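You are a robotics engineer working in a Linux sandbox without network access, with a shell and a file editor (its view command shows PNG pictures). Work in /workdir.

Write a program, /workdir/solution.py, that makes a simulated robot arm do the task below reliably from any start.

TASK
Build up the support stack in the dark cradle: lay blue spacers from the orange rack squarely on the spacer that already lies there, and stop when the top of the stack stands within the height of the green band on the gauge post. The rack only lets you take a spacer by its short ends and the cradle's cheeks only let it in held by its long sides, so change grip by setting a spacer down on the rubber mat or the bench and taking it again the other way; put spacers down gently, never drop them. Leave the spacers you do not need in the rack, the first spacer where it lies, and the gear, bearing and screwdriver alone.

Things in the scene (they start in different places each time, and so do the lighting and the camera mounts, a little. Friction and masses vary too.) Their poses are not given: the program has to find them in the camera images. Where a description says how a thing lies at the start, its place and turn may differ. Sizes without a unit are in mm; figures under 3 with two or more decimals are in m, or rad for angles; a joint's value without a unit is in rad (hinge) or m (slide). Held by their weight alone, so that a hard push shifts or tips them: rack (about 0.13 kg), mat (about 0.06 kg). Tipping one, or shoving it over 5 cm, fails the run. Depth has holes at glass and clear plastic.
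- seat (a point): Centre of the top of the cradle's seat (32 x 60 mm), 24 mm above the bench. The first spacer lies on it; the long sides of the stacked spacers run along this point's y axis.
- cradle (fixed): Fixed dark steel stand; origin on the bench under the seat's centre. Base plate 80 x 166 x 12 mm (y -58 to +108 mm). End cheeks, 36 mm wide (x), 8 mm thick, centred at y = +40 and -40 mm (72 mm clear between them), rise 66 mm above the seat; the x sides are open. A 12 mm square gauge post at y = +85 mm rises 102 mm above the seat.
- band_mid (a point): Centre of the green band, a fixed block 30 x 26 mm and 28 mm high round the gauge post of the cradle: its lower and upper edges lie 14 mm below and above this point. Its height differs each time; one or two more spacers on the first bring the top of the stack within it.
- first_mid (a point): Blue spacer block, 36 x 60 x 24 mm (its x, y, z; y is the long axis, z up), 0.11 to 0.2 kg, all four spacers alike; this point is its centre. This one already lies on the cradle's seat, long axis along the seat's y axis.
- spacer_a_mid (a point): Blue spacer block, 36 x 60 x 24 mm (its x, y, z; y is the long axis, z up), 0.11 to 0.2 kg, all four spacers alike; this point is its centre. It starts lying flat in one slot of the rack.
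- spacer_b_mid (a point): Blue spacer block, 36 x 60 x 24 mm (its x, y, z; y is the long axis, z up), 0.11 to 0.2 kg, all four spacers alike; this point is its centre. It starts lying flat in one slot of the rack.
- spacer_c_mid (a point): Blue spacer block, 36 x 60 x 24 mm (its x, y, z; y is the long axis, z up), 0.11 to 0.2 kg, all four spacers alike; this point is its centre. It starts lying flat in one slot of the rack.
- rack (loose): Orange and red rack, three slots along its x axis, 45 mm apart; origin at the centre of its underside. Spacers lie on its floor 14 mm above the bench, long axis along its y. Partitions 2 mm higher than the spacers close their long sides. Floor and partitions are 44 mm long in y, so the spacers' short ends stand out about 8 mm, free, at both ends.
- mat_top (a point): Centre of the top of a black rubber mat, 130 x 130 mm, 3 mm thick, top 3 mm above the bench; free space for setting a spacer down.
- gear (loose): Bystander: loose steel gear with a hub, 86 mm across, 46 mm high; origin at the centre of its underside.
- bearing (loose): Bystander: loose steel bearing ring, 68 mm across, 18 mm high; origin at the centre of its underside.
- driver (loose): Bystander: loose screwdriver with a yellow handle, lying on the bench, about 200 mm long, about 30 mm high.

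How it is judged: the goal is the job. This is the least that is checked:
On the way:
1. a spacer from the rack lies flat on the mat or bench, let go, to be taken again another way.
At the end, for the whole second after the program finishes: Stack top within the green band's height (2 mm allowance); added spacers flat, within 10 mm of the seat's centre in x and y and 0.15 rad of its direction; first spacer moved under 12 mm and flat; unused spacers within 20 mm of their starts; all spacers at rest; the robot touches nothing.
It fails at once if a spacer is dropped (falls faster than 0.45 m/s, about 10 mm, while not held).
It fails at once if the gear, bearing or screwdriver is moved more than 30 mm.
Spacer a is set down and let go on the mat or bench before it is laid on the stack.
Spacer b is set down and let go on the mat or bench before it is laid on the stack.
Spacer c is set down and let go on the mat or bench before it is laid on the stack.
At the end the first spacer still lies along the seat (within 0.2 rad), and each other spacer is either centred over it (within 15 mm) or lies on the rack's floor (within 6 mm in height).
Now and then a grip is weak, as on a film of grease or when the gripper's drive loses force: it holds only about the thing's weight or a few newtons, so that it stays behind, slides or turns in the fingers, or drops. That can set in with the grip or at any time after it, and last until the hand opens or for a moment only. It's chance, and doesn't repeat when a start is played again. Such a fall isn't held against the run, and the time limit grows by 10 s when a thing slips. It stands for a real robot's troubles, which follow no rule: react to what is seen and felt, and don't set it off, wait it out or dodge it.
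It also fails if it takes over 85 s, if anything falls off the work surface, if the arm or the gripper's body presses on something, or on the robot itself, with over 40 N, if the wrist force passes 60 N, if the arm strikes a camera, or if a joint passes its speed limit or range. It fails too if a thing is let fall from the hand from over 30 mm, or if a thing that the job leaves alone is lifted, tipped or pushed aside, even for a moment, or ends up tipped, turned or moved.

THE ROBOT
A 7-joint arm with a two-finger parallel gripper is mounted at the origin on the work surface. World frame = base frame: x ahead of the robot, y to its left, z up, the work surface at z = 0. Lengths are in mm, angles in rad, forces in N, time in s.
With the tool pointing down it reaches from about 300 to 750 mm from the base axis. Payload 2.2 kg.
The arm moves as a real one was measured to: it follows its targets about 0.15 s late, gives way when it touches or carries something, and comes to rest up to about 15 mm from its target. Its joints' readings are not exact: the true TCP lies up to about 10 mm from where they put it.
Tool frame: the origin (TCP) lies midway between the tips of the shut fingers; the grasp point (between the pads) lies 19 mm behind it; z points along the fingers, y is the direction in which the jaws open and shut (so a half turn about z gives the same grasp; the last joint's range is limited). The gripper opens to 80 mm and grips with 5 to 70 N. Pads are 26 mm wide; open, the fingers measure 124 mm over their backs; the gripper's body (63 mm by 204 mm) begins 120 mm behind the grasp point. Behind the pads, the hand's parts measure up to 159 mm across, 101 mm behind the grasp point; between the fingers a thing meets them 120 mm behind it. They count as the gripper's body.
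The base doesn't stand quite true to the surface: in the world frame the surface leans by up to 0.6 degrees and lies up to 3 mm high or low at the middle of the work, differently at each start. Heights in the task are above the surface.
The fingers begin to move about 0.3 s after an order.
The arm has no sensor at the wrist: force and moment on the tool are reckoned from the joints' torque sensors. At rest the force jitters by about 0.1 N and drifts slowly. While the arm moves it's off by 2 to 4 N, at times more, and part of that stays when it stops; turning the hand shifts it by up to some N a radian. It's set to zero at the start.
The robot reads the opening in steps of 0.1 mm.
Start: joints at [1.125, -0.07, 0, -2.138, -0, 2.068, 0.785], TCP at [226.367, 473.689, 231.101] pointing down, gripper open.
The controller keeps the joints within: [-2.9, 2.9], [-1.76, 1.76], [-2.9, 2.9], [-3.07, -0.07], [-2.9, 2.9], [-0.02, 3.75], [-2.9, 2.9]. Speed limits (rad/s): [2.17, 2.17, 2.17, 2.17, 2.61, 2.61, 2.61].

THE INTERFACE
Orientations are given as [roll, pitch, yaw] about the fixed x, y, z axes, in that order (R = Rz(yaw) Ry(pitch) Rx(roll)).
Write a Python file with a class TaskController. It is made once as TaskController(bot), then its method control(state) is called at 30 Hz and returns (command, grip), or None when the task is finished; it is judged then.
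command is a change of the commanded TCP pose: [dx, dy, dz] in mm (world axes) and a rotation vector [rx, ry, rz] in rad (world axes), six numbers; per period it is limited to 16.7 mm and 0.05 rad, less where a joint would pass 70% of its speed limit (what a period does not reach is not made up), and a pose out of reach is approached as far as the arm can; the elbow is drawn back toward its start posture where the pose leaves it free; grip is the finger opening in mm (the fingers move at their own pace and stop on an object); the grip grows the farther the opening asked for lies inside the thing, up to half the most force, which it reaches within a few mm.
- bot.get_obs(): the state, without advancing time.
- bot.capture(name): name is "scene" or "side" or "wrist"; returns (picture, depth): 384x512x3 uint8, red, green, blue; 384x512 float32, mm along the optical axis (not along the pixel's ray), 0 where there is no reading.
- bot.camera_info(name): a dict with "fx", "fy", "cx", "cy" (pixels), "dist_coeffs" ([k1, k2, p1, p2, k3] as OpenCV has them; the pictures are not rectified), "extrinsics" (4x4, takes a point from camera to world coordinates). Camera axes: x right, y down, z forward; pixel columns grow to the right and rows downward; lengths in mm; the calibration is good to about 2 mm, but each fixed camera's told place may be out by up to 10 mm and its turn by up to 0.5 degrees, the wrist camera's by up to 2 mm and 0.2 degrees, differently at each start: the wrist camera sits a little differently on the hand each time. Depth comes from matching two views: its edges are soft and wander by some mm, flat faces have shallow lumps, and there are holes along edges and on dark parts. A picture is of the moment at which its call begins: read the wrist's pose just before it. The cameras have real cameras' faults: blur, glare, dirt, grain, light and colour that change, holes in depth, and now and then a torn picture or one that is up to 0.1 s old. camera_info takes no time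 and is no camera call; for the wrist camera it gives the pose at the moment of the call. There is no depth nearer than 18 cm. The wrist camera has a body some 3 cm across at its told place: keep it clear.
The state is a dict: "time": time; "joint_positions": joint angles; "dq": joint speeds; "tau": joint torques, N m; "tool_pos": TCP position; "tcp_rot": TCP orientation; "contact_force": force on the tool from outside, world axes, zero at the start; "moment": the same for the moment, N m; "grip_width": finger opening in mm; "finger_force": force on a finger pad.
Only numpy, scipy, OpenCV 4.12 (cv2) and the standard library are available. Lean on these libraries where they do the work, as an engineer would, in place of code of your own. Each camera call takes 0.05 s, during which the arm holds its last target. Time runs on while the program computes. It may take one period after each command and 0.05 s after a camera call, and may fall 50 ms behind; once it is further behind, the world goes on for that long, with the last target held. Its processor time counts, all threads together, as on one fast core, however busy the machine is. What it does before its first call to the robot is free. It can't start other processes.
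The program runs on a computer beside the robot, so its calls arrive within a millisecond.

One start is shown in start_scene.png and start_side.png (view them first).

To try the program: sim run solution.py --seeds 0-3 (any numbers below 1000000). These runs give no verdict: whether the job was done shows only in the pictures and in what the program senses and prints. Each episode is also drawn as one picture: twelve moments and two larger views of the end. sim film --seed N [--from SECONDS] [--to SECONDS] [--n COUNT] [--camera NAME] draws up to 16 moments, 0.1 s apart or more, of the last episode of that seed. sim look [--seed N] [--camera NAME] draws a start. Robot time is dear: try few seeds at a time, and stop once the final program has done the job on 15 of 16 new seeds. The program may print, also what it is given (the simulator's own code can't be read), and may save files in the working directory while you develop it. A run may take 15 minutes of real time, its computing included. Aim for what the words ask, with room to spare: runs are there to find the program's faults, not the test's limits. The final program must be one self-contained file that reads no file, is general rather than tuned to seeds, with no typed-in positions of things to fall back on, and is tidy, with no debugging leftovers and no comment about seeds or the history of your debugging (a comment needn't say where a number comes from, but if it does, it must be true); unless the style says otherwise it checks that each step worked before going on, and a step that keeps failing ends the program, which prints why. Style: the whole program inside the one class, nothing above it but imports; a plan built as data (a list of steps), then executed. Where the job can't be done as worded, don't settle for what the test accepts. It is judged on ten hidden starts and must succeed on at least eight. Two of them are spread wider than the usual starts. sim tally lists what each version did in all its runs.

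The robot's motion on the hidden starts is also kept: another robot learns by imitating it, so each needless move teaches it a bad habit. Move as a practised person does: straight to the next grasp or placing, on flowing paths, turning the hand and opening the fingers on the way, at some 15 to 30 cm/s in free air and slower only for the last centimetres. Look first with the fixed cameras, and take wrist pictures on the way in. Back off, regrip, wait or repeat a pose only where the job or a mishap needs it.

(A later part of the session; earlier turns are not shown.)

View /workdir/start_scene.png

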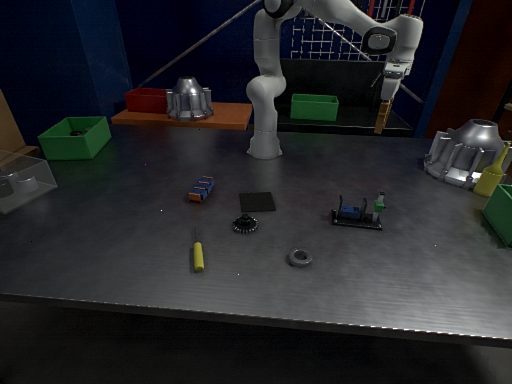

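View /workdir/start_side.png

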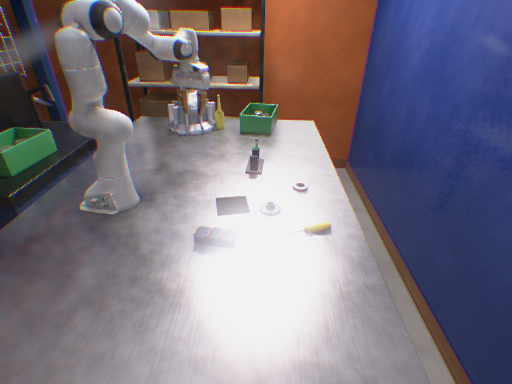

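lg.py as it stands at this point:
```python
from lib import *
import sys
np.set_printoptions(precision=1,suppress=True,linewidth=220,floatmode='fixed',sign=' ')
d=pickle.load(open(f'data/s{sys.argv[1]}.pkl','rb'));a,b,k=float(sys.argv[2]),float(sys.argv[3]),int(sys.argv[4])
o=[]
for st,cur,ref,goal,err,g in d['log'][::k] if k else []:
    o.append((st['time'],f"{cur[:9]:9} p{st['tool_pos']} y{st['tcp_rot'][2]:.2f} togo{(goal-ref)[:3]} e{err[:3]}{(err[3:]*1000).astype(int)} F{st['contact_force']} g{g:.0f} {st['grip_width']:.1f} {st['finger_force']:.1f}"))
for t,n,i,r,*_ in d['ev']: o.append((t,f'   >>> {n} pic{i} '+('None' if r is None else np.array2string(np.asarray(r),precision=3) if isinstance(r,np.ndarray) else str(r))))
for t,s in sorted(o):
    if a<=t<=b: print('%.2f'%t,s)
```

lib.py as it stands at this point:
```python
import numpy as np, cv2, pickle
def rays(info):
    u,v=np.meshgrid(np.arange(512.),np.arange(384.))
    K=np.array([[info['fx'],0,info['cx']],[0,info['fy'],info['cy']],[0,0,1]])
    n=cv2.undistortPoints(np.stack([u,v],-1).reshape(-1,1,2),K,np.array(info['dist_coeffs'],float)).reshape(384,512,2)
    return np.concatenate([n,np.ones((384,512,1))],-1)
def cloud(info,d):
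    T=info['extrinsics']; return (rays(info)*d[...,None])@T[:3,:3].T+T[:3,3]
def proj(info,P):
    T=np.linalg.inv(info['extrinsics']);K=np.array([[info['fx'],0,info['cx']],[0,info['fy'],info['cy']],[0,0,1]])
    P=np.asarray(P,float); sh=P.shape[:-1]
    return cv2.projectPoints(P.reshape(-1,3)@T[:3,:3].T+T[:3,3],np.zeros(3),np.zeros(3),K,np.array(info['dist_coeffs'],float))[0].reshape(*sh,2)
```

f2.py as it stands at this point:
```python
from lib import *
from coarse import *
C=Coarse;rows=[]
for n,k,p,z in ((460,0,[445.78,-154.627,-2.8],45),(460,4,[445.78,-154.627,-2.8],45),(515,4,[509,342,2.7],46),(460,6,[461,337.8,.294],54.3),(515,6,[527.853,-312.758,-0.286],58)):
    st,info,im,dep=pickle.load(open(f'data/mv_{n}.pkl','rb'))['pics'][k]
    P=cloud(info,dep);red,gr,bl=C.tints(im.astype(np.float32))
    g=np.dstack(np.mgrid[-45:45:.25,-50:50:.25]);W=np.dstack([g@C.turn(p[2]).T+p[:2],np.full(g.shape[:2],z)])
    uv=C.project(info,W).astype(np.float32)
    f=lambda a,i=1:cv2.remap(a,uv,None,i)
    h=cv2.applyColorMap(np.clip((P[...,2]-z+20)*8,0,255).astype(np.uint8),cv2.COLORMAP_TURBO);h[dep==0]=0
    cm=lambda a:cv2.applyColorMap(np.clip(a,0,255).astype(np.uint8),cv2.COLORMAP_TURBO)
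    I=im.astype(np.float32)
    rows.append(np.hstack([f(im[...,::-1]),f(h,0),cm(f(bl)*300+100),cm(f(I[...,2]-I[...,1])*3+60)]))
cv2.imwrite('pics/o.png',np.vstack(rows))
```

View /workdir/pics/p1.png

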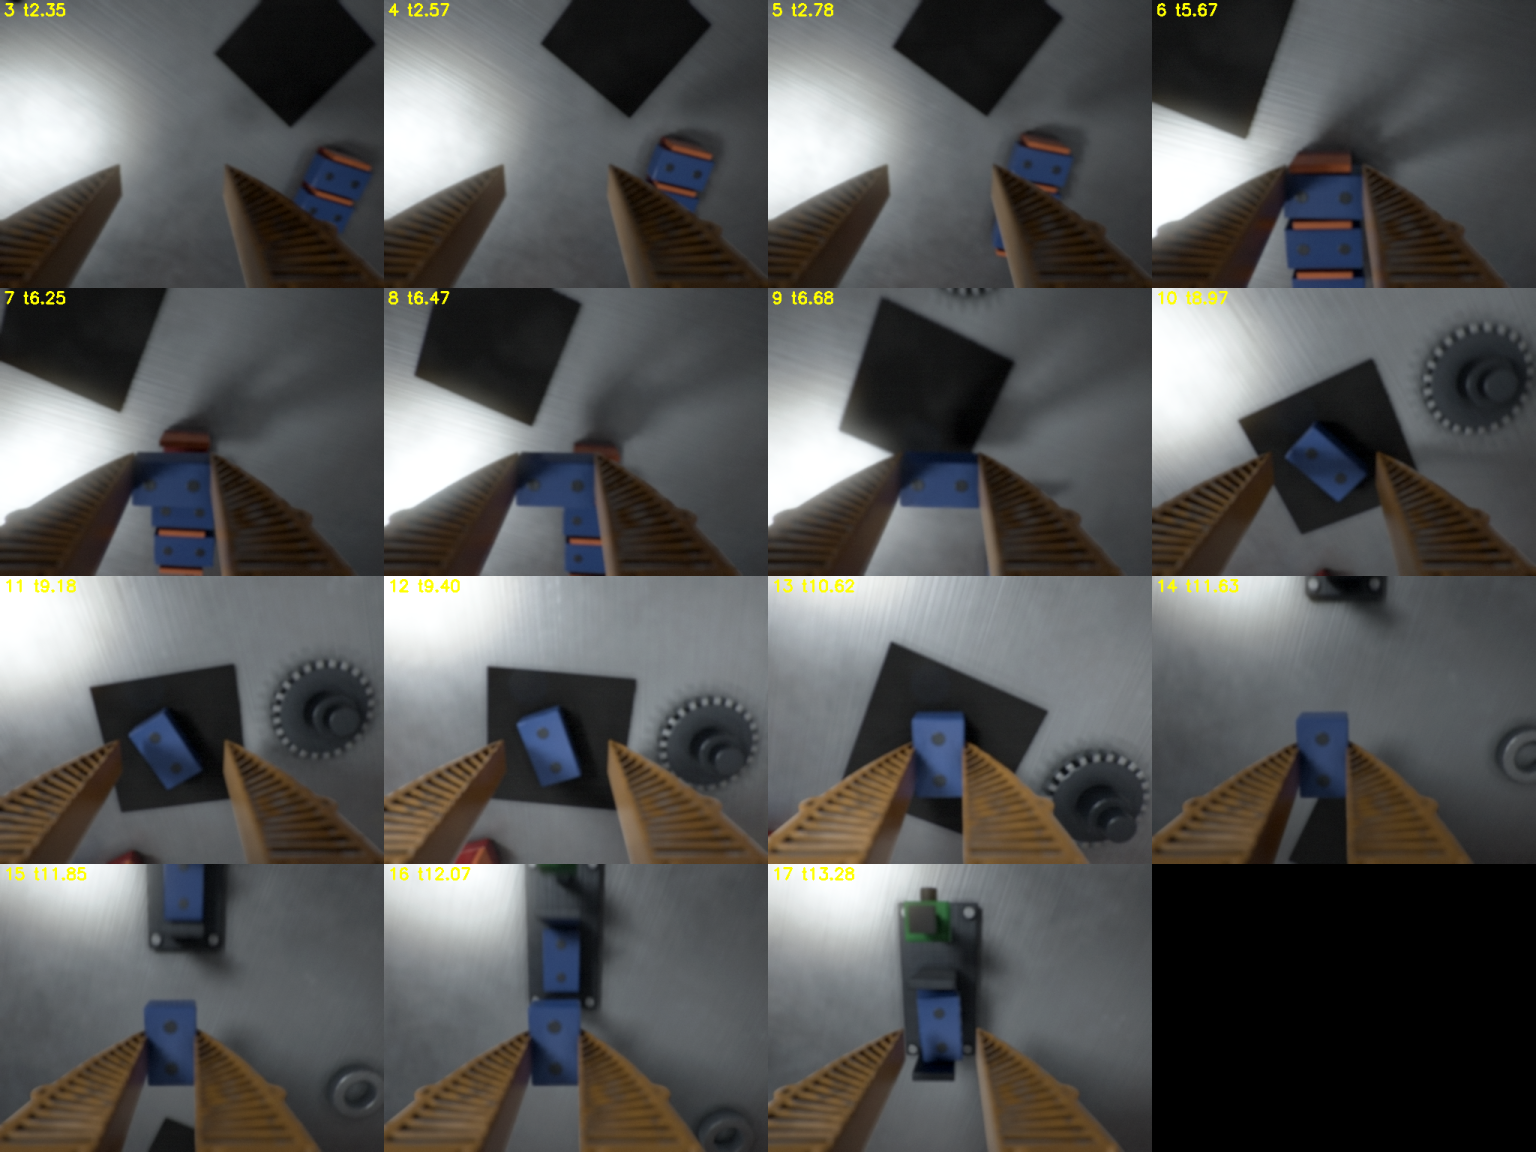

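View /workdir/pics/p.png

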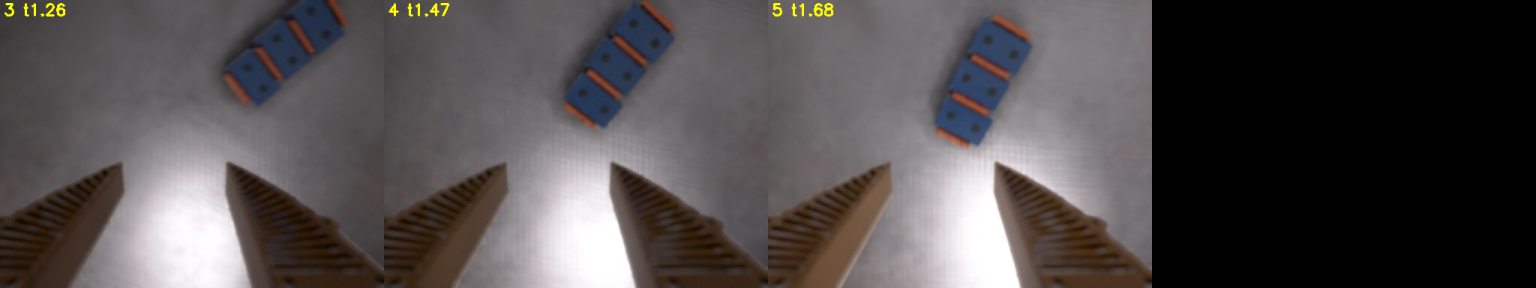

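```bash
cd /workdir; sim film --seed 4 --from 3.6 --to 5.0 --n 8 --camera wrist; python3 lg.py 1 2.2 3.0 1; cp $(ls -t pics/film* | head -1) pics/p.png
```

View /workdir/pics/p.png

```text
picture: /workdir/pics/part_0_4.png
2.22 take_from p[ 399.4   69.3  140.1] y0.64 togo[  67.1 -152.6   -3.2] e[ 5.5 -2.0 -3.6][ 0 24 -5] F[-1.2  0.1  0.4] g80 80.0 0.0
2.25 take_from p[ 402.8   61.1  137.1] y0.63 togo[  63.2 -143.7   -3.3] e[ 6.0 -2.6 -2.8][-1 24 -4] F[-0.9  2.2  0.1] g80 80.0 0.0
2.28 take_from p[ 406.7   52.7  134.3] y0.62 togo[  59.3 -134.9   -3.3] e[ 6.0 -3.0 -2.1][-2 22 -2] F[-2.8  1.4 -0.3] g80 80.0 0.0
2.32 take_from p[ 410.8   43.9  131.7] y0.61 togo[  55.4 -126.0   -3.2] e[ 5.8 -3.1 -1.6][-3 20  0] F[-3.0  1.2 -0.4] g80 80.0 0.0
2.35    >>> see_slot pic3 [ 488.045 -136.782   46.530   -2.854]
2.35 take_from p[ 415.4   34.7  129.3] y0.60 togo[  47.4 -122.8    3.7] e[ 5.1 -2.8 -1.4][-4 18  2] F[-1.0  1.5 -1.0] g80 80.0 0.0
2.50 take_from p[436.1  -6.4 120.1] y0.56 togo[  37.6 -100.1    2.4] e[-6.1 16.7  2.7][  9   1  16] F[-1.2 -2.4 -0.7] g80 80.0 0.0
2.53 take_from p[438.8 -11.7 118.3] y0.56 togo[ 33.8 -91.1  -2.7] e[-5.4 14.2  3.2][ 5 -3 18] F[-1.2 -2.8 -0.6] g80 80.0 0.0
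2.57    >>> see_slot pic4 [ 488.342 -137.520   46.262   -2.857]
2.57 take_from p[440.8 -14.7 116.6] y0.55 togo[ 30.4 -82.8  -4.1] e[-3.6  8.6  3.7][-2 -8 19] F[-1.0 -0.7 -0.5] g80 80.0 0.0
2.65 take_from p[445.8 -20.2 114.1] y0.54 togo[ 21.3 -59.8  -1.8] e[ 0.9 -8.0  3.9][-16 -11  14] F[-2.0  2.9 -0.5] g80 80.0 0.0
2.68 take_from p[448.5 -24.3 114.0] y0.53 togo[ 17.9 -50.7  -4.8] e[  1.6 -12.2   3.1][-20 -10  13] F[-1.6  1.0 -0.8] g80 80.0 0.0
2.72 take_from p[451.1 -29.1 114.3] y0.52 togo[ 14.7 -42.1  -4.3] e[  2.8 -16.5   1.6][-27  -8  11] F[-1.7  2.9 -1.2] g80 80.0 0.0
2.75 take_from p[453.7 -34.8 114.7] y0.51 togo[ 11.7 -34.0  -3.9] e[  4.0 -20.2  -0.3][-33  -5  10] F[-1.5  3.8 -1.2] g80 80.0 0.0
2.78    >>> see_slot pic5 [ 488.495 -139.097   45.855   -2.860]
2.78 take_from p[456.5 -42.2 115.3] y0.50 togo[  9.2 -28.2  -3.5] e[  4.9 -22.2  -2.5][-37  -2   7] F[-2.5  5.6 -0.4] g80 80.0 0.0
2.87 take_from p[464.6 -71.0 116.1] y0.44 togo[  4.1 -13.3  -0.7] e[  5.3 -15.4  -8.1][-30   9  -1] F[-1.5  1.9  1.1] g80 80.0 0.0
2.90 take_from p[467.7 -85.2 115.8] y0.42 togo[  2.7  -9.0 -11.0] e[ 5.0 -8.4 -9.5][-24  12  -3] F[-2.2 -1.1  0.2] g80 80.0 0.0
2.93 take_from p[470.0 -98.5 115.0] y0.40 togo[  1.7  -5.6 -20.5] e[  5.3  -2.3 -10.6][-22  13  -4] F[-2.5 -1.4  1.1] g80 80.0 0.0
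2.97 take_from p[ 472.1 -110.2  113.6] y0.38 togo[  0.9  -3.0 -26.4] e[  5.6   2.6 -11.2][-17  15  -6] F[-2.9 -0.6  1.4] g80 80.0 0.0
3.00 take_from p[ 474.7 -120.7  111.6] y0.36 togo[  0.4  -1.4 -27.1] e[  5.2   6.9 -11.2][-8 16 -8] F[-3.0 -0.7  0.7] g80 80.0 0.0
```

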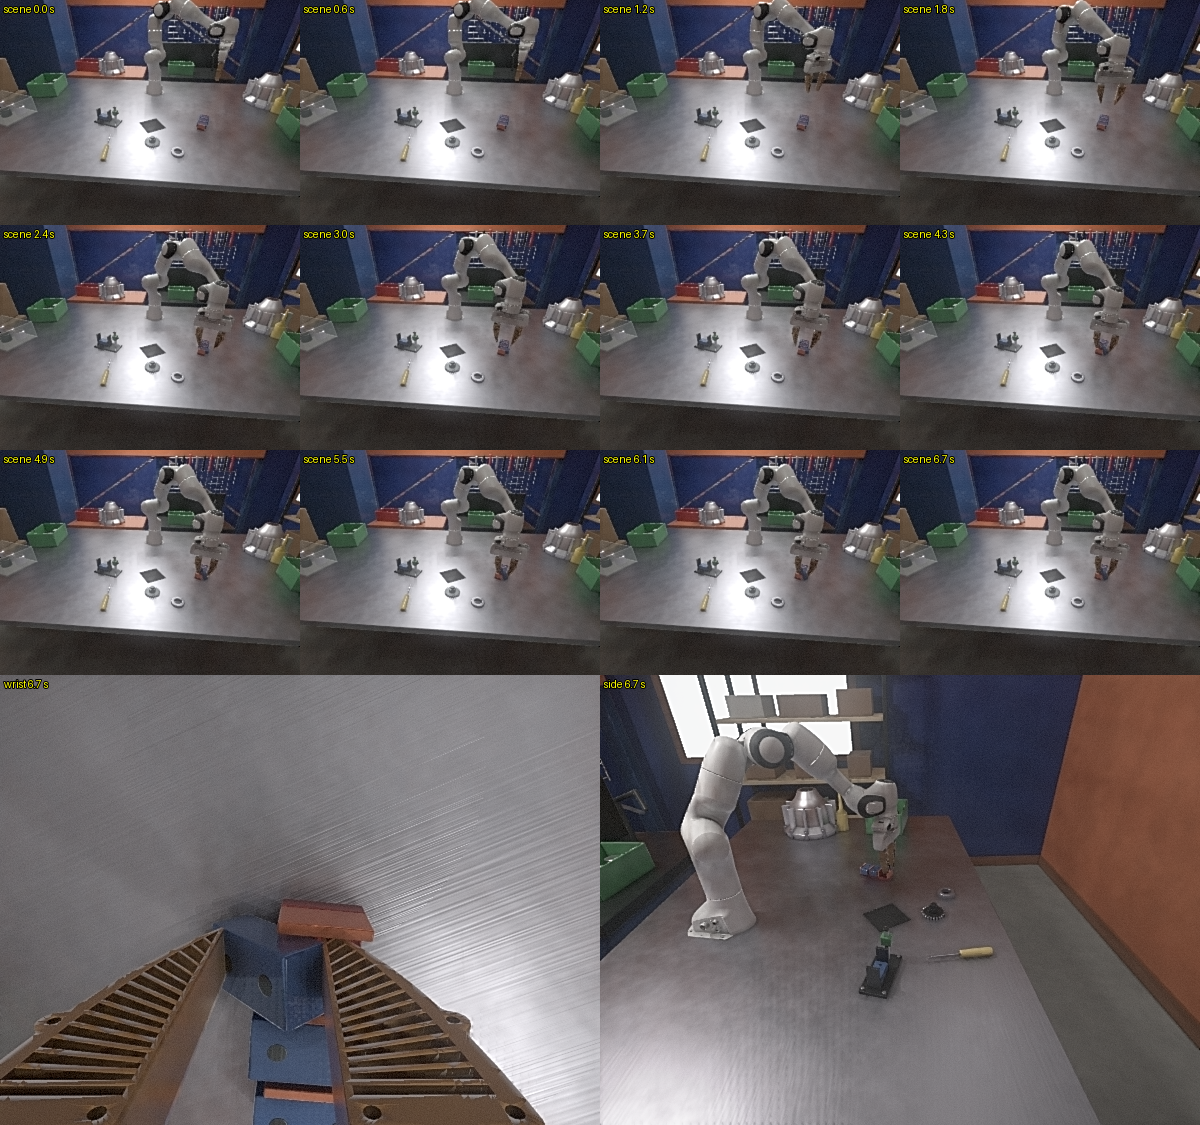

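View /workdir/pics/part_0_4.png

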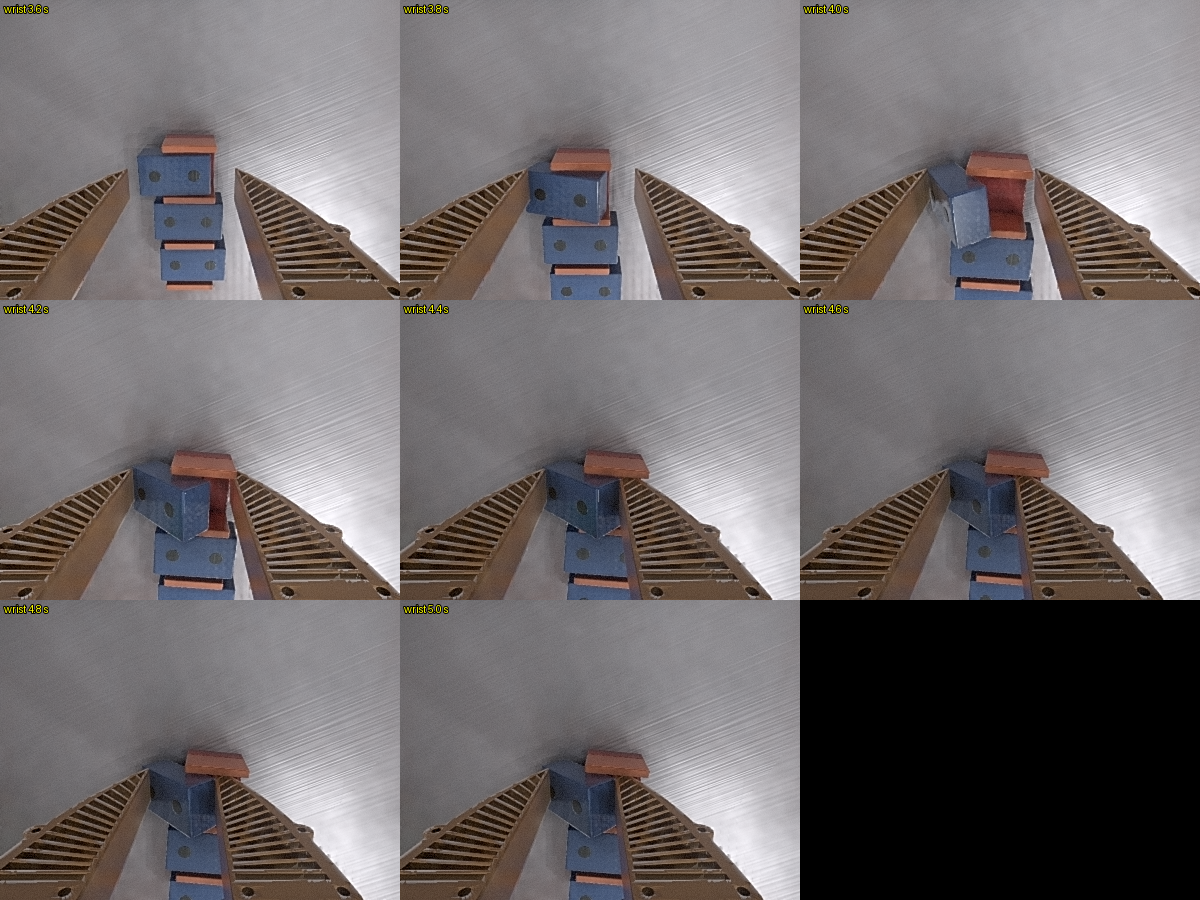

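```bash
cd /workdir; cat > idn.py <<'E'
from lib import *
from scipy.spatial.transform import Rotation as Ro
from scipy import optimize
np.set_printoptions(precision=3,suppress=True,linewidth=200)
DH=[(0,333,0),(0,0,-1),(0,316,1),(82.5,0,1),(-82.5,384,-1),(0,0,1),(88,0,1)]
def jac(q,tcp):
    T=np.eye(4);c=[]
    for (a,d,al),t in zip(DH,q):
        ca,sa=(1,0) if al==0 else (0,al);ct,st=np.cos(t),np.sin(t)
        T=T@np.array([[ct,-st,0,a],[st*ca,ct*ca,-sa,-sa*d],[st*sa,ct*sa,ca,ca*d],[0,0,0,1]])
        c.append(np.r_[np.cross(T[:3,2],tcp-T[:3,3]),T[:3,2]])
    return np.array(c).T,T
def att(p): return Ro.from_euler('xyz',[np.pi+p[5],p[4],p[3]])
def sets():
    S=[]
    for n in (460,515):
        L=pickle.load(open(f'data/mv_{n}.pkl','rb'))['log']
        S.append(([a[0] for a in L],np.array([np.r_[a[1],0.0027,0] for a in L])))
    for n,T in ((1,5.4),(4,2.15)):
        L=pickle.load(open(f'data/old{n}.pkl','rb'))['log'];L=[a for a in L if a[0]['time']<T]
        trim=np.zeros(6);sent=L[0][2].copy();U=[];tp=0
        for st,_,ref,goal,e,g in L:
            dt=np.clip(st['time']-tp,1/30,.085);tp=st['time'];b=np.repeat([20,.08],3);trim=np.clip(trim+4*e*dt,-b,b)
            step=ref+trim+.4*e-sent;step/=max(1,np.linalg.norm(step[:3])/16,np.linalg.norm(step[3:])/.049);sent=sent+step;U.append(sent)
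        S.append(([a[0] for a in L],np.array(U)))
    return S
if __name__=='__main__':
  S=sets()
  st=S[0][0][50];J,T=jac(st['joint_positions'],st['tool_pos']);print(np.linalg.inv(T)@np.r_[st['tool_pos'],1])
  W=np.array([1,1,1,300,300,300.])
  for delay in (0,.015,.03,.045,.06,.08):
    rows=[]
    for sts,U in S:
        t=np.array([s['time'] for s in sts]);dq=np.array([s['dq'] for s in sts]);q=np.array([s['joint_positions'] for s in sts]);dd=np.gradient(dq,t,axis=0)
        tu=np.c_[t[1:]-1/30+1e-4,t[1:]].ravel();uu=np.stack([np.r_[U[:1],U[:-2]],U[:-1]],1).reshape(-1,6)
        z=np.zeros(7)
        for i in range(2,len(t)-1):
            s=sts[i];u=np.array([np.interp(t[i]-delay,tu,uu[:,k]) for k in range(6)])
            e=np.r_[u[:3]-s['tool_pos'],(att(u)*Ro.from_euler('xyz',s['tcp_rot']).inv()).as_rotvec()]
            z=np.clip(z+(q[i]-q[i-1])/.001,-1,1)
            rows.append((e,jac(q[i],s['tool_pos'])[0],dq[i],dd[i],z))
    E,J,V,A,Z=map(np.array,zip(*rows))
    X=np.concatenate([J*V[:,None],J*A[:,None],J*Z[:,None]],2)*W[:,None]
    c=np.linalg.lstsq(X.reshape(-1,21),(E*W).ravel(),rcond=None)[0]
    print(delay,(E*W-X@c).std(0));print(c.reshape(3,7)*[[1],[1000],[1000]])
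  sts,U=S[0]
  for i in range(100,260,4):
    s=sts[i];u=U[i-1];e=np.r_[u[:3]-s['tool_pos'],(att(u)*Ro.from_euler('xyz',s['tcp_rot']).inv()).as_rotvec()]
    print('%.2f'%s['time'],(np.linalg.pinv(jac(s['joint_positions'],s['tool_pos'])[0])@e*1000).round(0),(s['dq']*1000).round(0))
E
cp data/s1.pkl data/old1.pkl; cp data/s4.pkl data/old4.pkl; python3 idn.py
```

```text
[ -0.   -0.  312.3   1. ]
0 [3.956 3.591 2.967 2.902 3.023 3.963]
[[ 0.133  0.177  0.141  0.173  0.176  0.209  0.205]
 [ 6.262 15.06  14.062 10.311  4.088 15.076 12.461]
 [ 2.093 -0.926  1.034 -0.428  3.839  9.835 12.959]]
0.015 [3.711 3.236 2.715 2.827 2.947 3.671]
[[ 0.121  0.165  0.127  0.16   0.163  0.197  0.19 ]
 [ 5.768 13.647 12.168  9.22   3.548 13.798 10.692]
 [ 1.691 -0.967  0.8   -0.381  3.955  9.913 12.923]]
0.03 [3.512 2.937 2.503 2.759 2.878 3.449]
[[ 0.108  0.153  0.113  0.147  0.15   0.186  0.176]
 [ 5.274 12.234 10.274  8.128  3.01  12.52   8.922]
 [ 1.289 -1.008  0.566 -0.334  4.07   9.992 12.888]]
0.045 [3.349 2.708 2.346 2.699 2.814 3.296]
[[ 0.095  0.141  0.099  0.134  0.137  0.174  0.162]
 [ 4.77  10.839  8.573  7.018  2.529 11.181  6.853]
 [ 0.989 -1.03   0.357 -0.288  4.166 10.082 12.876]]
0.06 [3.228 2.55  2.231 2.645 2.756 3.194]
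[[ 0.081  0.129  0.085  0.121  0.124  0.162  0.147]
 [ 4.259  9.437  6.91   5.894  2.06   9.812  4.68 ]
 [ 0.715 -1.046  0.154 -0.243  4.258 10.176 12.869]]
0.08 [3.126 2.463 2.151 2.583 2.687 3.13 ]
[[ 0.062  0.113  0.068  0.104  0.107  0.145  0.128]
 [ 3.551  7.616  4.94   4.392  1.618  7.93   1.817]
 [ 0.471 -1.047 -0.088 -0.182  4.379 10.318 12.919]]
3.67 [  3.  14.  -6.  10.  20.  10. -25.] [-172.    5.  166.    0.   33.   -0.  -27.]
3.81 [  4.  15.  -6.  10.  20.  10. -25.] [-163.   10.  159.    0.   33.    1.  -24.]
3.94 [  3.  14.  -5.  10.  20.  11. -25.] [-153.   12.  154.   -0.   30.   -0.  -20.]
4.12 [  3.  14.  -5.  10.  20.  11. -25.] [-143.    9.  141.    1.   26.   -0.  -20.]
4.26 [  3.  19.  -6.   7.  21.  19. -26.] [-104.    9.  103.    1.   22.    1.  -18.]
4.44 [  3.  30.  -7.  -4.  25.  43. -28.] [-103.   87.   97.   -1.   41.   59.  -35.]
4.58 [  4.  46.  -8. -20.  31.  76. -33.] [-96. 165.  90. -53.  84. 198. -60.]
4.76 [  2.  44.  -6. -13.  34.  72. -35.] [ -93.  291.   86. -110.   87.  337.  -70.]
4.89 [  1.  46.  -3. -14.  39.  77. -39.] [-92. 261.  93. -69. 125. 322. -86.]
5.08 [ -1.  24.  -0.  -6.  33.  47. -34.] [-91. 233.  95. -31.  78. 233. -59.]
5.21 [ -2.   8.   1.  -6.  28.  33. -32.] [-88. 109.  93.  -1.  47. 112. -32.]
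5.34 [ -3.  -0.   1.  -6.  24.  24. -29.] [-101.   14.   98.    0.    6.   22.   -4.]
5.47 [ -2.  -0.   1.  -6.  23.  23. -28.] [-99.  -0.  93.   0.  -0.   6.  -2.]
5.61 [ -2.  -1.   1.  -6.  22.  22. -28.] [-93.  -1.  91.   0.   1.   1.   0.]
5.74 [ -2.  -1.   1.  -6.  22.  22. -27.] [-87.   1.  87.   0.  -0.   3.  -0.]
5.88 [ -2.  -1.   1.  -6.  21.  22. -26.] [-83.   1.  83.   1.   1.   1.  -1.]
6.06 [ -2.  -1.   1.  -6.  20.  22. -26.] [-65.   0.  63.  -1.  -1.   2.   0.]
6.19 [  1.  -1.   4.  -0.  19.  16. -29.] [-58.   0.  68.   2.   0.   3.  -2.]
6.33 [  9.  -2.  12.  17.  18.  -2. -36.] [-34.   1. 116.  18.   1.  -3. -26.]
6.46 [ 18.  -1.  21.  40.  16. -34. -49.] [  0.   1. 208. 127.  -1.   1. -61.]
6.59 [ 24.   6.  28.  66.  15. -76. -66.] [   6.    1.  302.  230.   -2.  -51. -129.]
6.72 [  26.   20.   32.   91.   15. -100.  -80.] [ 114.   -1.  271.  367.   -3. -307. -196.]
6.86 [  24.   42.   29.  110.   14. -104.  -91.] [ 162.   44.  249.  469.   -1. -384. -252.]
6.99 [  18.   57.   24.  117.   12. -100.  -93.] [ 150.  147.  210.  531.   -1. -368. -296.]
7.12 [ 11.  57.  18. 108.   9. -91. -83.] [ 115.  213.  160.  521.   -1. -321. -296.]
7.26 [  4.  45.  12.  84.   6. -76. -65.] [  75.  204.  104.  428.    1. -251. -247.]
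7.39 [ -0.  29.   6.  54.   4. -58. -44.] [  36.  144.   48.  267.    0. -160. -168.]
7.53 [ -2.  16.   2.  32.   4. -44. -28.] [  2.  65.   7. 101.  -0. -69. -88.]
7.66 [ -2.  11.   2.  26.   4. -40. -20.] [ -1.  12.  -1.  10.  -1. -14. -27.]
7.79 [ -1.  11.   2.  26.   4. -39. -18.] [ 2.  1.  1. -0. -1. -1. -6.]
7.92 [ -1.  11.   2.  26.   3. -38. -17.] [ 0.  0.  1.  0.  0. -1. -3.]
8.06 [ -1.  11.   2.  25.   3. -38. -17.] [-1. -1. -1. -1. -1. -1. -2.]
8.19 [ -1.  11.   2.  26.   4. -38. -17.] [ 0. -1.  1. -1. -0. -0. -0.]
8.38 [ -0.  10.   3.  23.   3. -38. -20.] [ 1.  1. -0. -1. -2.  0. -3.]
8.51 [  7.   0.  12.  10.   1. -34. -33.] [ 11.  -0.  19.   0.  -1. -11. -55.]
8.64 [ 18. -20.  25. -17.  -3. -23. -57.] [  81.   -1.  107.    2.   -0.  -34. -134.]
8.78 [ 27. -45.  37. -51.  -7. -10. -87.] [ 185.  -15.  200.  -61.    0.   -2. -240.]
8.91 [  33.  -60.   45.  -66.  -11.   -2. -114.] [ 274. -115.  270. -176.    1.   -1. -359.]
9.04 [  35.  -54.   48.  -58.  -13.    3. -131.] [ 338. -172.  306. -198.   -1.    0. -451.]
9.18 [  34.  -35.   44.  -37.  -14.    2. -134.] [ 366. -134.  297. -140.    1.   -0. -494.]
```

```bash
cd /workdir; cat > idn2.py <<'E'
from idn import *
MS=[4.97,.647,3.229,3.588,1.226,1.667,.735];CM=[(0.004,.002,-.048),(-.003,-.029,.003),(.0275,.039,-.0665),(-.053,.104,.027),(-.012,.041,-.038),(.06,-.014,-.0105),(.0105,-.004,.0616)]
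IN=[.01,.02,.03,.025,.025,.004,.008]
def dyn(q):
    T=np.eye(4);ax=[];o=[];M=np.zeros((7,7))
    for k,((a,d,al),t) in enumerate(zip(DH,q)):
        a/=1000;d/=1000;ca,sa=(1,0) if al==0 else (0,al);ct,st=np.cos(t),np.sin(t)
        T=T@np.array([[ct,-st,0,a],[st*ca,ct*ca,-sa,-sa*d],[st*sa,ct*sa,ca,ca*d],[0,0,0,1]]);ax.append(T[:3,2]);o.append(T[:3,3])
        A=np.array(ax);O=np.array(o)
        for m,c in [(MS[k],CM[k])]+([(.9,(0,0,.15))] if k==6 else []):
            Jv=np.cross(A,T[:3,:3]@c+T[:3,3]-O);M[:k+1,:k+1]+=m*Jv@Jv.T
        M[:k+1,:k+1]+=IN[k]*A@A.T
    p=T[:3,3]+T[:3,2]*.3123
    return np.c_[np.cross(A,p-O),A].T,M,p,T[:3,:3]@Ro.from_euler('z',-np.pi/4).as_matrix()
if __name__=='__main__':
  S=sets();W=np.array([1,1,1,.3,.3,.3])*1000
  for delay in (0,.02,.04,.06):
    rows=[]
    for sts,U in S:
        t=np.array([s['time'] for s in sts]);dq=np.array([s['dq'] for s in sts]);q=np.array([s['joint_positions'] for s in sts]);dd=np.gradient(dq,t,axis=0)
        tu=np.c_[t[1:]-1/30+1e-4,t[1:]].ravel();uu=np.stack([np.r_[U[:1],U[:-2]],U[:-1]],1).reshape(-1,6);z=np.zeros(7)
        for i in range(2,len(t)-1):
            s=sts[i];u=np.array([np.interp(t[i]-delay,tu,uu[:,k]) for k in range(6)])
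            e=np.r_[(u[:3]-s['tool_pos'])/1000,(att(u)*Ro.from_euler('xyz',s['tcp_rot']).inv()).as_rotvec()]
            z=np.clip(z+(q[i]-q[i-1])/.0005,-1,1);J,M,*_=dyn(q[i])
            rows.append((e,J,dq[i],dd[i],z,M@dd[i]))
    E,J,V,A,Z,MA=map(np.array,zip(*rows));JT=J.transpose(0,2,1)
    p0=np.r_[40,30,50,25,35,25,10, 4,6,5,5,3,2,1, 750,15,37,2, [.5]*7, [.1]*7,[0]*7]
    def res(p):
        K=np.diag(p[:7])+JT*np.repeat(p[14:16],3)@J;D=np.diag(p[7:14])+JT*np.repeat(p[16:18],3)@J
        tq=(D@V[...,None])[...,0]+MA+p[25:32]*A+p[18:25]*Z+p[32:39]
        return np.r_[((E-(J@np.linalg.solve(K,tq[...,None]))[...,0])*W).ravel(),(p-p0)/(abs(p0)+.3)*10]
    r=optimize.least_squares(res,p0,x_scale=abs(p0)+.1,loss='soft_l1');p=r.x
    print(delay,r.fun[:-39].reshape(-1,6).std(0));print(p[:7],p[7:14],p[14:18],p[18:25],p[25:32],p[32:],sep='\n');np.save('par%d.npy'%(delay*100),p)
E
python3 idn2.py
```

```text
0 [3.025 2.89  2.614 1.89  2.207 3.25 ]
[87.016 41.191 67.684 33.018 95.016 41.247  0.257]
[11.441  8.866 13.943 10.13  20.514  6.863  0.071]
[285.777   1.177  25.932   0.214]
[0.779 0.182 0.465 0.276 1.041 1.126 0.022]
[-0.553  0.142  0.105  0.635  0.105  0.516  0.009]
[-0.45  -0.351  0.019  0.325 -0.018  0.053  0.006]
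0.02 [2.673 2.385 2.244 1.791 2.118 2.748]
[101.822  42.377  84.942  38.095  95.911  43.933   0.314]
[11.603  8.482 14.489 10.439 18.18   6.628  0.086]
[320.693   1.618  24.616   0.259]
[0.736 0.195 0.502 0.346 1.096 1.221 0.03 ]
[-0.501  0.103  0.087  0.65   0.091  0.464  0.01 ]
[-0.461 -0.386  0.021  0.393  0.01   0.054  0.008]
0.04 [2.413 1.996 1.969 1.713 2.04  2.407]
[124.96   44.2   111.022  44.231  95.284  47.27    0.497]
[11.996  8.239 15.208 10.863 15.813  6.384  0.124]
[362.407   2.439  22.427   0.344]
[0.716 0.207 0.551 0.424 1.129 1.341 0.045]
[-0.439  0.066  0.055  0.644  0.073  0.403  0.01 ]
[-0.474 -0.431  0.015  0.478  0.04   0.057  0.012]
0.06 [2.236 1.741 1.804 1.66  1.969 2.205]
[154.471  46.713 139.509  51.847  98.337  51.05    0.924]
[11.701  8.026 15.285 11.476 14.165  6.105  0.199]
[418.742   4.144  19.567   0.508]
[0.717 0.227 0.594 0.508 1.209 1.493 0.078]
[-0.269  0.011 -0.028  0.642  0.05   0.337  0.009]
[-0.504 -0.507  0.008  0.589  0.072  0.065  0.02 ]
```

```bash
cd /workdir; cat > idn3.py <<'E'
from idn import *
S=sets();lags=np.arange(0,.6,1/30)
for ax in range(4):
    X=[];Y=[]
    for sts,U in S:
        t=np.array([s['time'] for s in sts]);x=np.array([np.r_[s['tool_pos'],s['tcp_rot'][2]] for s in sts])[:,ax]
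        tu=np.c_[t[1:]-1/30+1e-4,t[1:]].ravel();uu=np.stack([np.r_[U[:1],U[:-2]],U[:-1]],1).reshape(-1,6)[:,ax]
        X.append(np.diff(np.array([np.interp(t-l,tu,uu) for l in lags]).T,axis=0));Y.append(np.diff(x))
    X=np.vstack(X);Y=np.concatenate(Y);c=np.linalg.lstsq(X,Y,rcond=None)[0];print(ax,np.cumsum(c).round(2),(Y-X@c).std())
E
python3 idn3.py; sed -i 's/for delay in (0,.02,.04,.06)/for delay in (.08,.1,.12)/' idn2.py; python3 idn2.py
```

```text
0 [ 0.08 -0.    0.03  0.14  0.37  0.56  0.78  0.96  1.05  1.11  1.1   1.08  1.07  1.    0.98  0.94  0.95  0.98] 0.38963809659130605
1 [ 0.02 -0.    0.01  0.11  0.34  0.62  0.88  1.11  1.25  1.29  1.25  1.17  1.09  1.02  0.99  0.96  0.95  1.01] 0.29153881100605666
2 [-0.04 -0.01 -0.01  0.06  0.2   0.42  0.62  0.82  1.    1.12  1.19  1.2   1.19  1.18  1.13  1.09  1.05  0.98] 0.26717387141226023
3 [-0.15  0.02  0.04  0.23  0.47  0.62  0.73  0.86  0.93  1.01  1.    0.98  1.01  0.94  0.94  0.95  0.9   0.99] 0.000952895463801935
0.08 [2.142 1.674 1.738 1.638 1.917 2.126]
[175.048  48.965 148.328  59.193  99.609  53.812   1.191]
[ 8.819  7.823 13.676 11.687 12.464  5.681  0.252]
[472.148   5.835  15.308   0.595]
[0.712 0.23  0.543 0.584 1.268 1.616 0.107]
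[-0.332 -0.085 -0.385  0.502 -0.014  0.246 -0.005]
[-0.542 -0.588  0.005  0.702  0.102  0.072  0.028]
0.1 [2.114 1.712 1.739 1.62  1.879 2.131]
[192.319  51.985 158.134  66.183  97.22   55.136   1.096]
[ 5.309  7.596 11.498 11.463 10.134  4.955  0.26 ]
[502.356   6.854   8.11    0.543]
[0.687 0.213 0.503 0.656 1.277 1.683 0.118]
[-0.554 -0.241 -0.704  0.322 -0.084  0.15  -0.022]
[-0.561 -0.639  0.002  0.781  0.126  0.072  0.032]
0.12 [2.089 1.737 1.776 1.581 1.854 2.207]
[246.873  57.88  203.049  73.535  90.75   56.899   1.191]
[ 3.866  7.5    8.854 11.155  7.45   4.103  0.262]
[505.178   7.504  -2.068   0.435]
[0.595 0.196 0.475 0.704 1.226 1.729 0.129]
[-0.496 -0.4   -0.849  0.147 -0.124  0.104 -0.03 ]
[-0.507 -0.651 -0.006  0.797  0.14   0.062  0.036]
```

```bash
cd /workdir; cat > idn4.py <<'E'
from idn import *
from scipy import signal
S=sets();h=1/120;D=[]
for sts,U in S:
    t=np.array([s['time'] for s in sts]);T=np.arange(0,t[-1],h)
    x=np.array([np.r_[s['tool_pos'],s['tcp_rot'][2],s['tcp_rot'][1],(s['tcp_rot'][0]+np.pi/2)%np.pi-np.pi/2] for s in sts])
    tu=np.c_[t[1:]-1/30+1e-4,t[1:]].ravel();uu=np.stack([np.r_[U[:1],U[:-2]],U[:-1]],1).reshape(-1,6)
    I=lambda t,a:np.array([np.interp(T,t,c) for c in a.reshape(len(t),-1).T]).T.reshape(len(T),*a.shape[1:])
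    Js=[]
    for s,p in zip(sts,x):
        J=jac(s['joint_positions'],s['tool_pos'])[0];c,sn=np.cos(p[3]),np.sin(p[3]);J[3:]=np.array([[0,0,1],[-sn,c,0],[c,sn,0]])@J[3:];Js.append(J)
    J=I(t,np.array(Js));u=I(tu,uu);x=I(t,x)
    dqd=(np.linalg.pinv(J)@np.gradient(u,axis=0)[...,None])[...,0]
    D.append((u-u[0],x-x[0],J,dqd,T))
def G(u,w,z,d):
    b,a=signal.bilinear([w*w],[1,2*z*w,w*w],1/h);n=np.arange(len(u));y=signal.lfilter(b,a,u,axis=0);k=int(d/h);f=d/h-k
    return (1-f)*y[np.maximum(n-k,0)]+f*y[np.maximum(n-k-1,0)]
W=np.array([1,1,1,60,60,60])
def err(p,tau=.15,play=.0005,ff=1,vv=1):
    o=[]
    for u,x,J,dqd,T in D:
        Z=ZZ[id(u),play]
        f=(J@(ff*Z*p[3:10]/1000+vv*dqd/h*p[10:17])[...,None])[...,0]
        d=x-G(u-f,*p[:3]);a=np.exp(-h/tau);o.append((d-G(signal.lfilter([1-a],[1,-a],d,axis=0),*p[:3]))*W)
    return o
ZZ={}
for u,x,J,dqd,T in D:
  for play in (.0005,.003,.008,.016):
    z=np.zeros(7);Z=[]
    for v in dqd: z=np.clip(z+v/play,-1,1);Z.append(z)
    ZZ[id(u),play]=np.array(Z)
p0=np.r_[12,.5,.08,np.zeros(14)]
for ff,vv,play in ((0,0,.003),(0,1,.003),(1,0,.008),(1,1,.0005),(1,1,.003),(1,1,.008),(1,1,.016)):
    r=optimize.least_squares(lambda p:np.r_[np.vstack(err(p,play=play,ff=ff,vv=vv)).ravel(),p[3:10]*.5,p[10:]*50],p0,x_scale=np.r_[1,.1,.01,[1]*7,[.01]*7])
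    print(ff,vv,play,r.x[:3],r.x[3:10],r.x[10:]);print('   ',*[e.std(0)[:4].round(1) for e in err(r.x,play=play,ff=ff,vv=vv)],*[abs(e).max(0)[:3].round(1) for e in err(r.x,play=play,ff=ff,vv=vv)])
E
python3 idn4.py
```

```text
0 0 0.003 [13.411  0.495  0.066] [0. 0. 0. 0. 0. 0. 0.] [0. 0. 0. 0. 0. 0. 0.]
    [1.9 1.5 1.3 0.4] [2.  1.1 1.2 0.5] [4.4 3.3 4.6 0.6] [1.9 1.9 1.7 1.1] [6.9 6.2 4.6] [10.1  3.6  5.6] [12.7 10.  16. ] [6.8 5.  4.8]
0 1 0.003 [11.973  0.568 -0.007] [ 0.  0.  0. -0. -0.  0. -0.] [0.043 0.094 0.046 0.086 0.081 0.115 0.089]
    [1.3 1.1 0.9 0.3] [1.3 0.8 0.8 0.4] [3.7 2.9 2.5 0.5] [2.2 2.  1.9 1. ] [5.4 4.1 3.5] [6.5 3.  3.2] [9.9 9.8 7.9] [6.8 7.1 6.7]
1 0 0.008 [12.55   0.512  0.058] [-5.24   3.415  0.544  3.057  6.285  4.759  9.241] [0. 0. 0. 0. 0. 0. 0.]
    [1.9 1.5 1.2 0.4] [2.  1.1 0.9 0.4] [4.  2.7 4.3 0.5] [1.9 1.9 1.6 1.1] [8.2 5.6 4.3] [10.4  4.4  2.8] [13.2  8.  15.6] [5.7 5.5 5. ]
1 1 0.0005 [11.986  0.577 -0.007] [0.313 1.285 0.783 1.6   2.04  0.717 0.791] [0.042 0.092 0.045 0.082 0.077 0.116 0.088]
    [1.2 1.1 0.9 0.3] [1.3 0.9 0.8 0.4] [3.6 2.9 2.5 0.5] [2.1 1.9 1.7 1. ] [5.1 4.1 3.1] [6.2 3.5 2.9] [9.5 9.9 7.7] [6.9 7.1 6.1]
1 1 0.003 [12.032  0.567 -0.005] [-0.308  1.569  0.536  2.017  3.475  0.941  2.157] [0.042 0.09  0.047 0.081 0.073 0.115 0.086]
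    [1.2 1.1 0.9 0.3] [1.3 0.8 0.7 0.3] [3.6 2.9 2.5 0.5] [2.2 1.8 1.7 1. ] [5.2 3.8 3.3] [6.4 3.1 2.5] [ 9.7 10.1  7.8] [6.8 6.5 5.9]
1 1 0.008 [11.856  0.556 -0.004] [-3.535  2.133  0.867  2.374  6.446  2.769  4.595] [0.046 0.088 0.043 0.079 0.059 0.11  0.084]
    [1.3 1.1 0.9 0.3] [1.3 0.8 0.7 0.3] [3.7 2.6 2.5 0.4] [2.2 1.7 1.8 1. ] [5.8 3.5 3.4] [6.7 3.2 2.7] [10.4  8.9  7.5] [6.7 5.3 5.3]
1 1 0.016 [11.925  0.553 -0.004] [-4.656  2.434  1.653  2.226  8.183  4.334  7.32 ] [0.05  0.089 0.041 0.082 0.062 0.11  0.084]
    [1.3 1.1 0.9 0.3] [1.3 0.8 0.8 0.3] [3.6 2.6 2.5 0.4] [2.2 1.7 1.8 1. ] [5.7 3.8 3.4] [6.7 3.2 3.1] [10.3  9.   7.6] [6.9 5.1 5.7]
```

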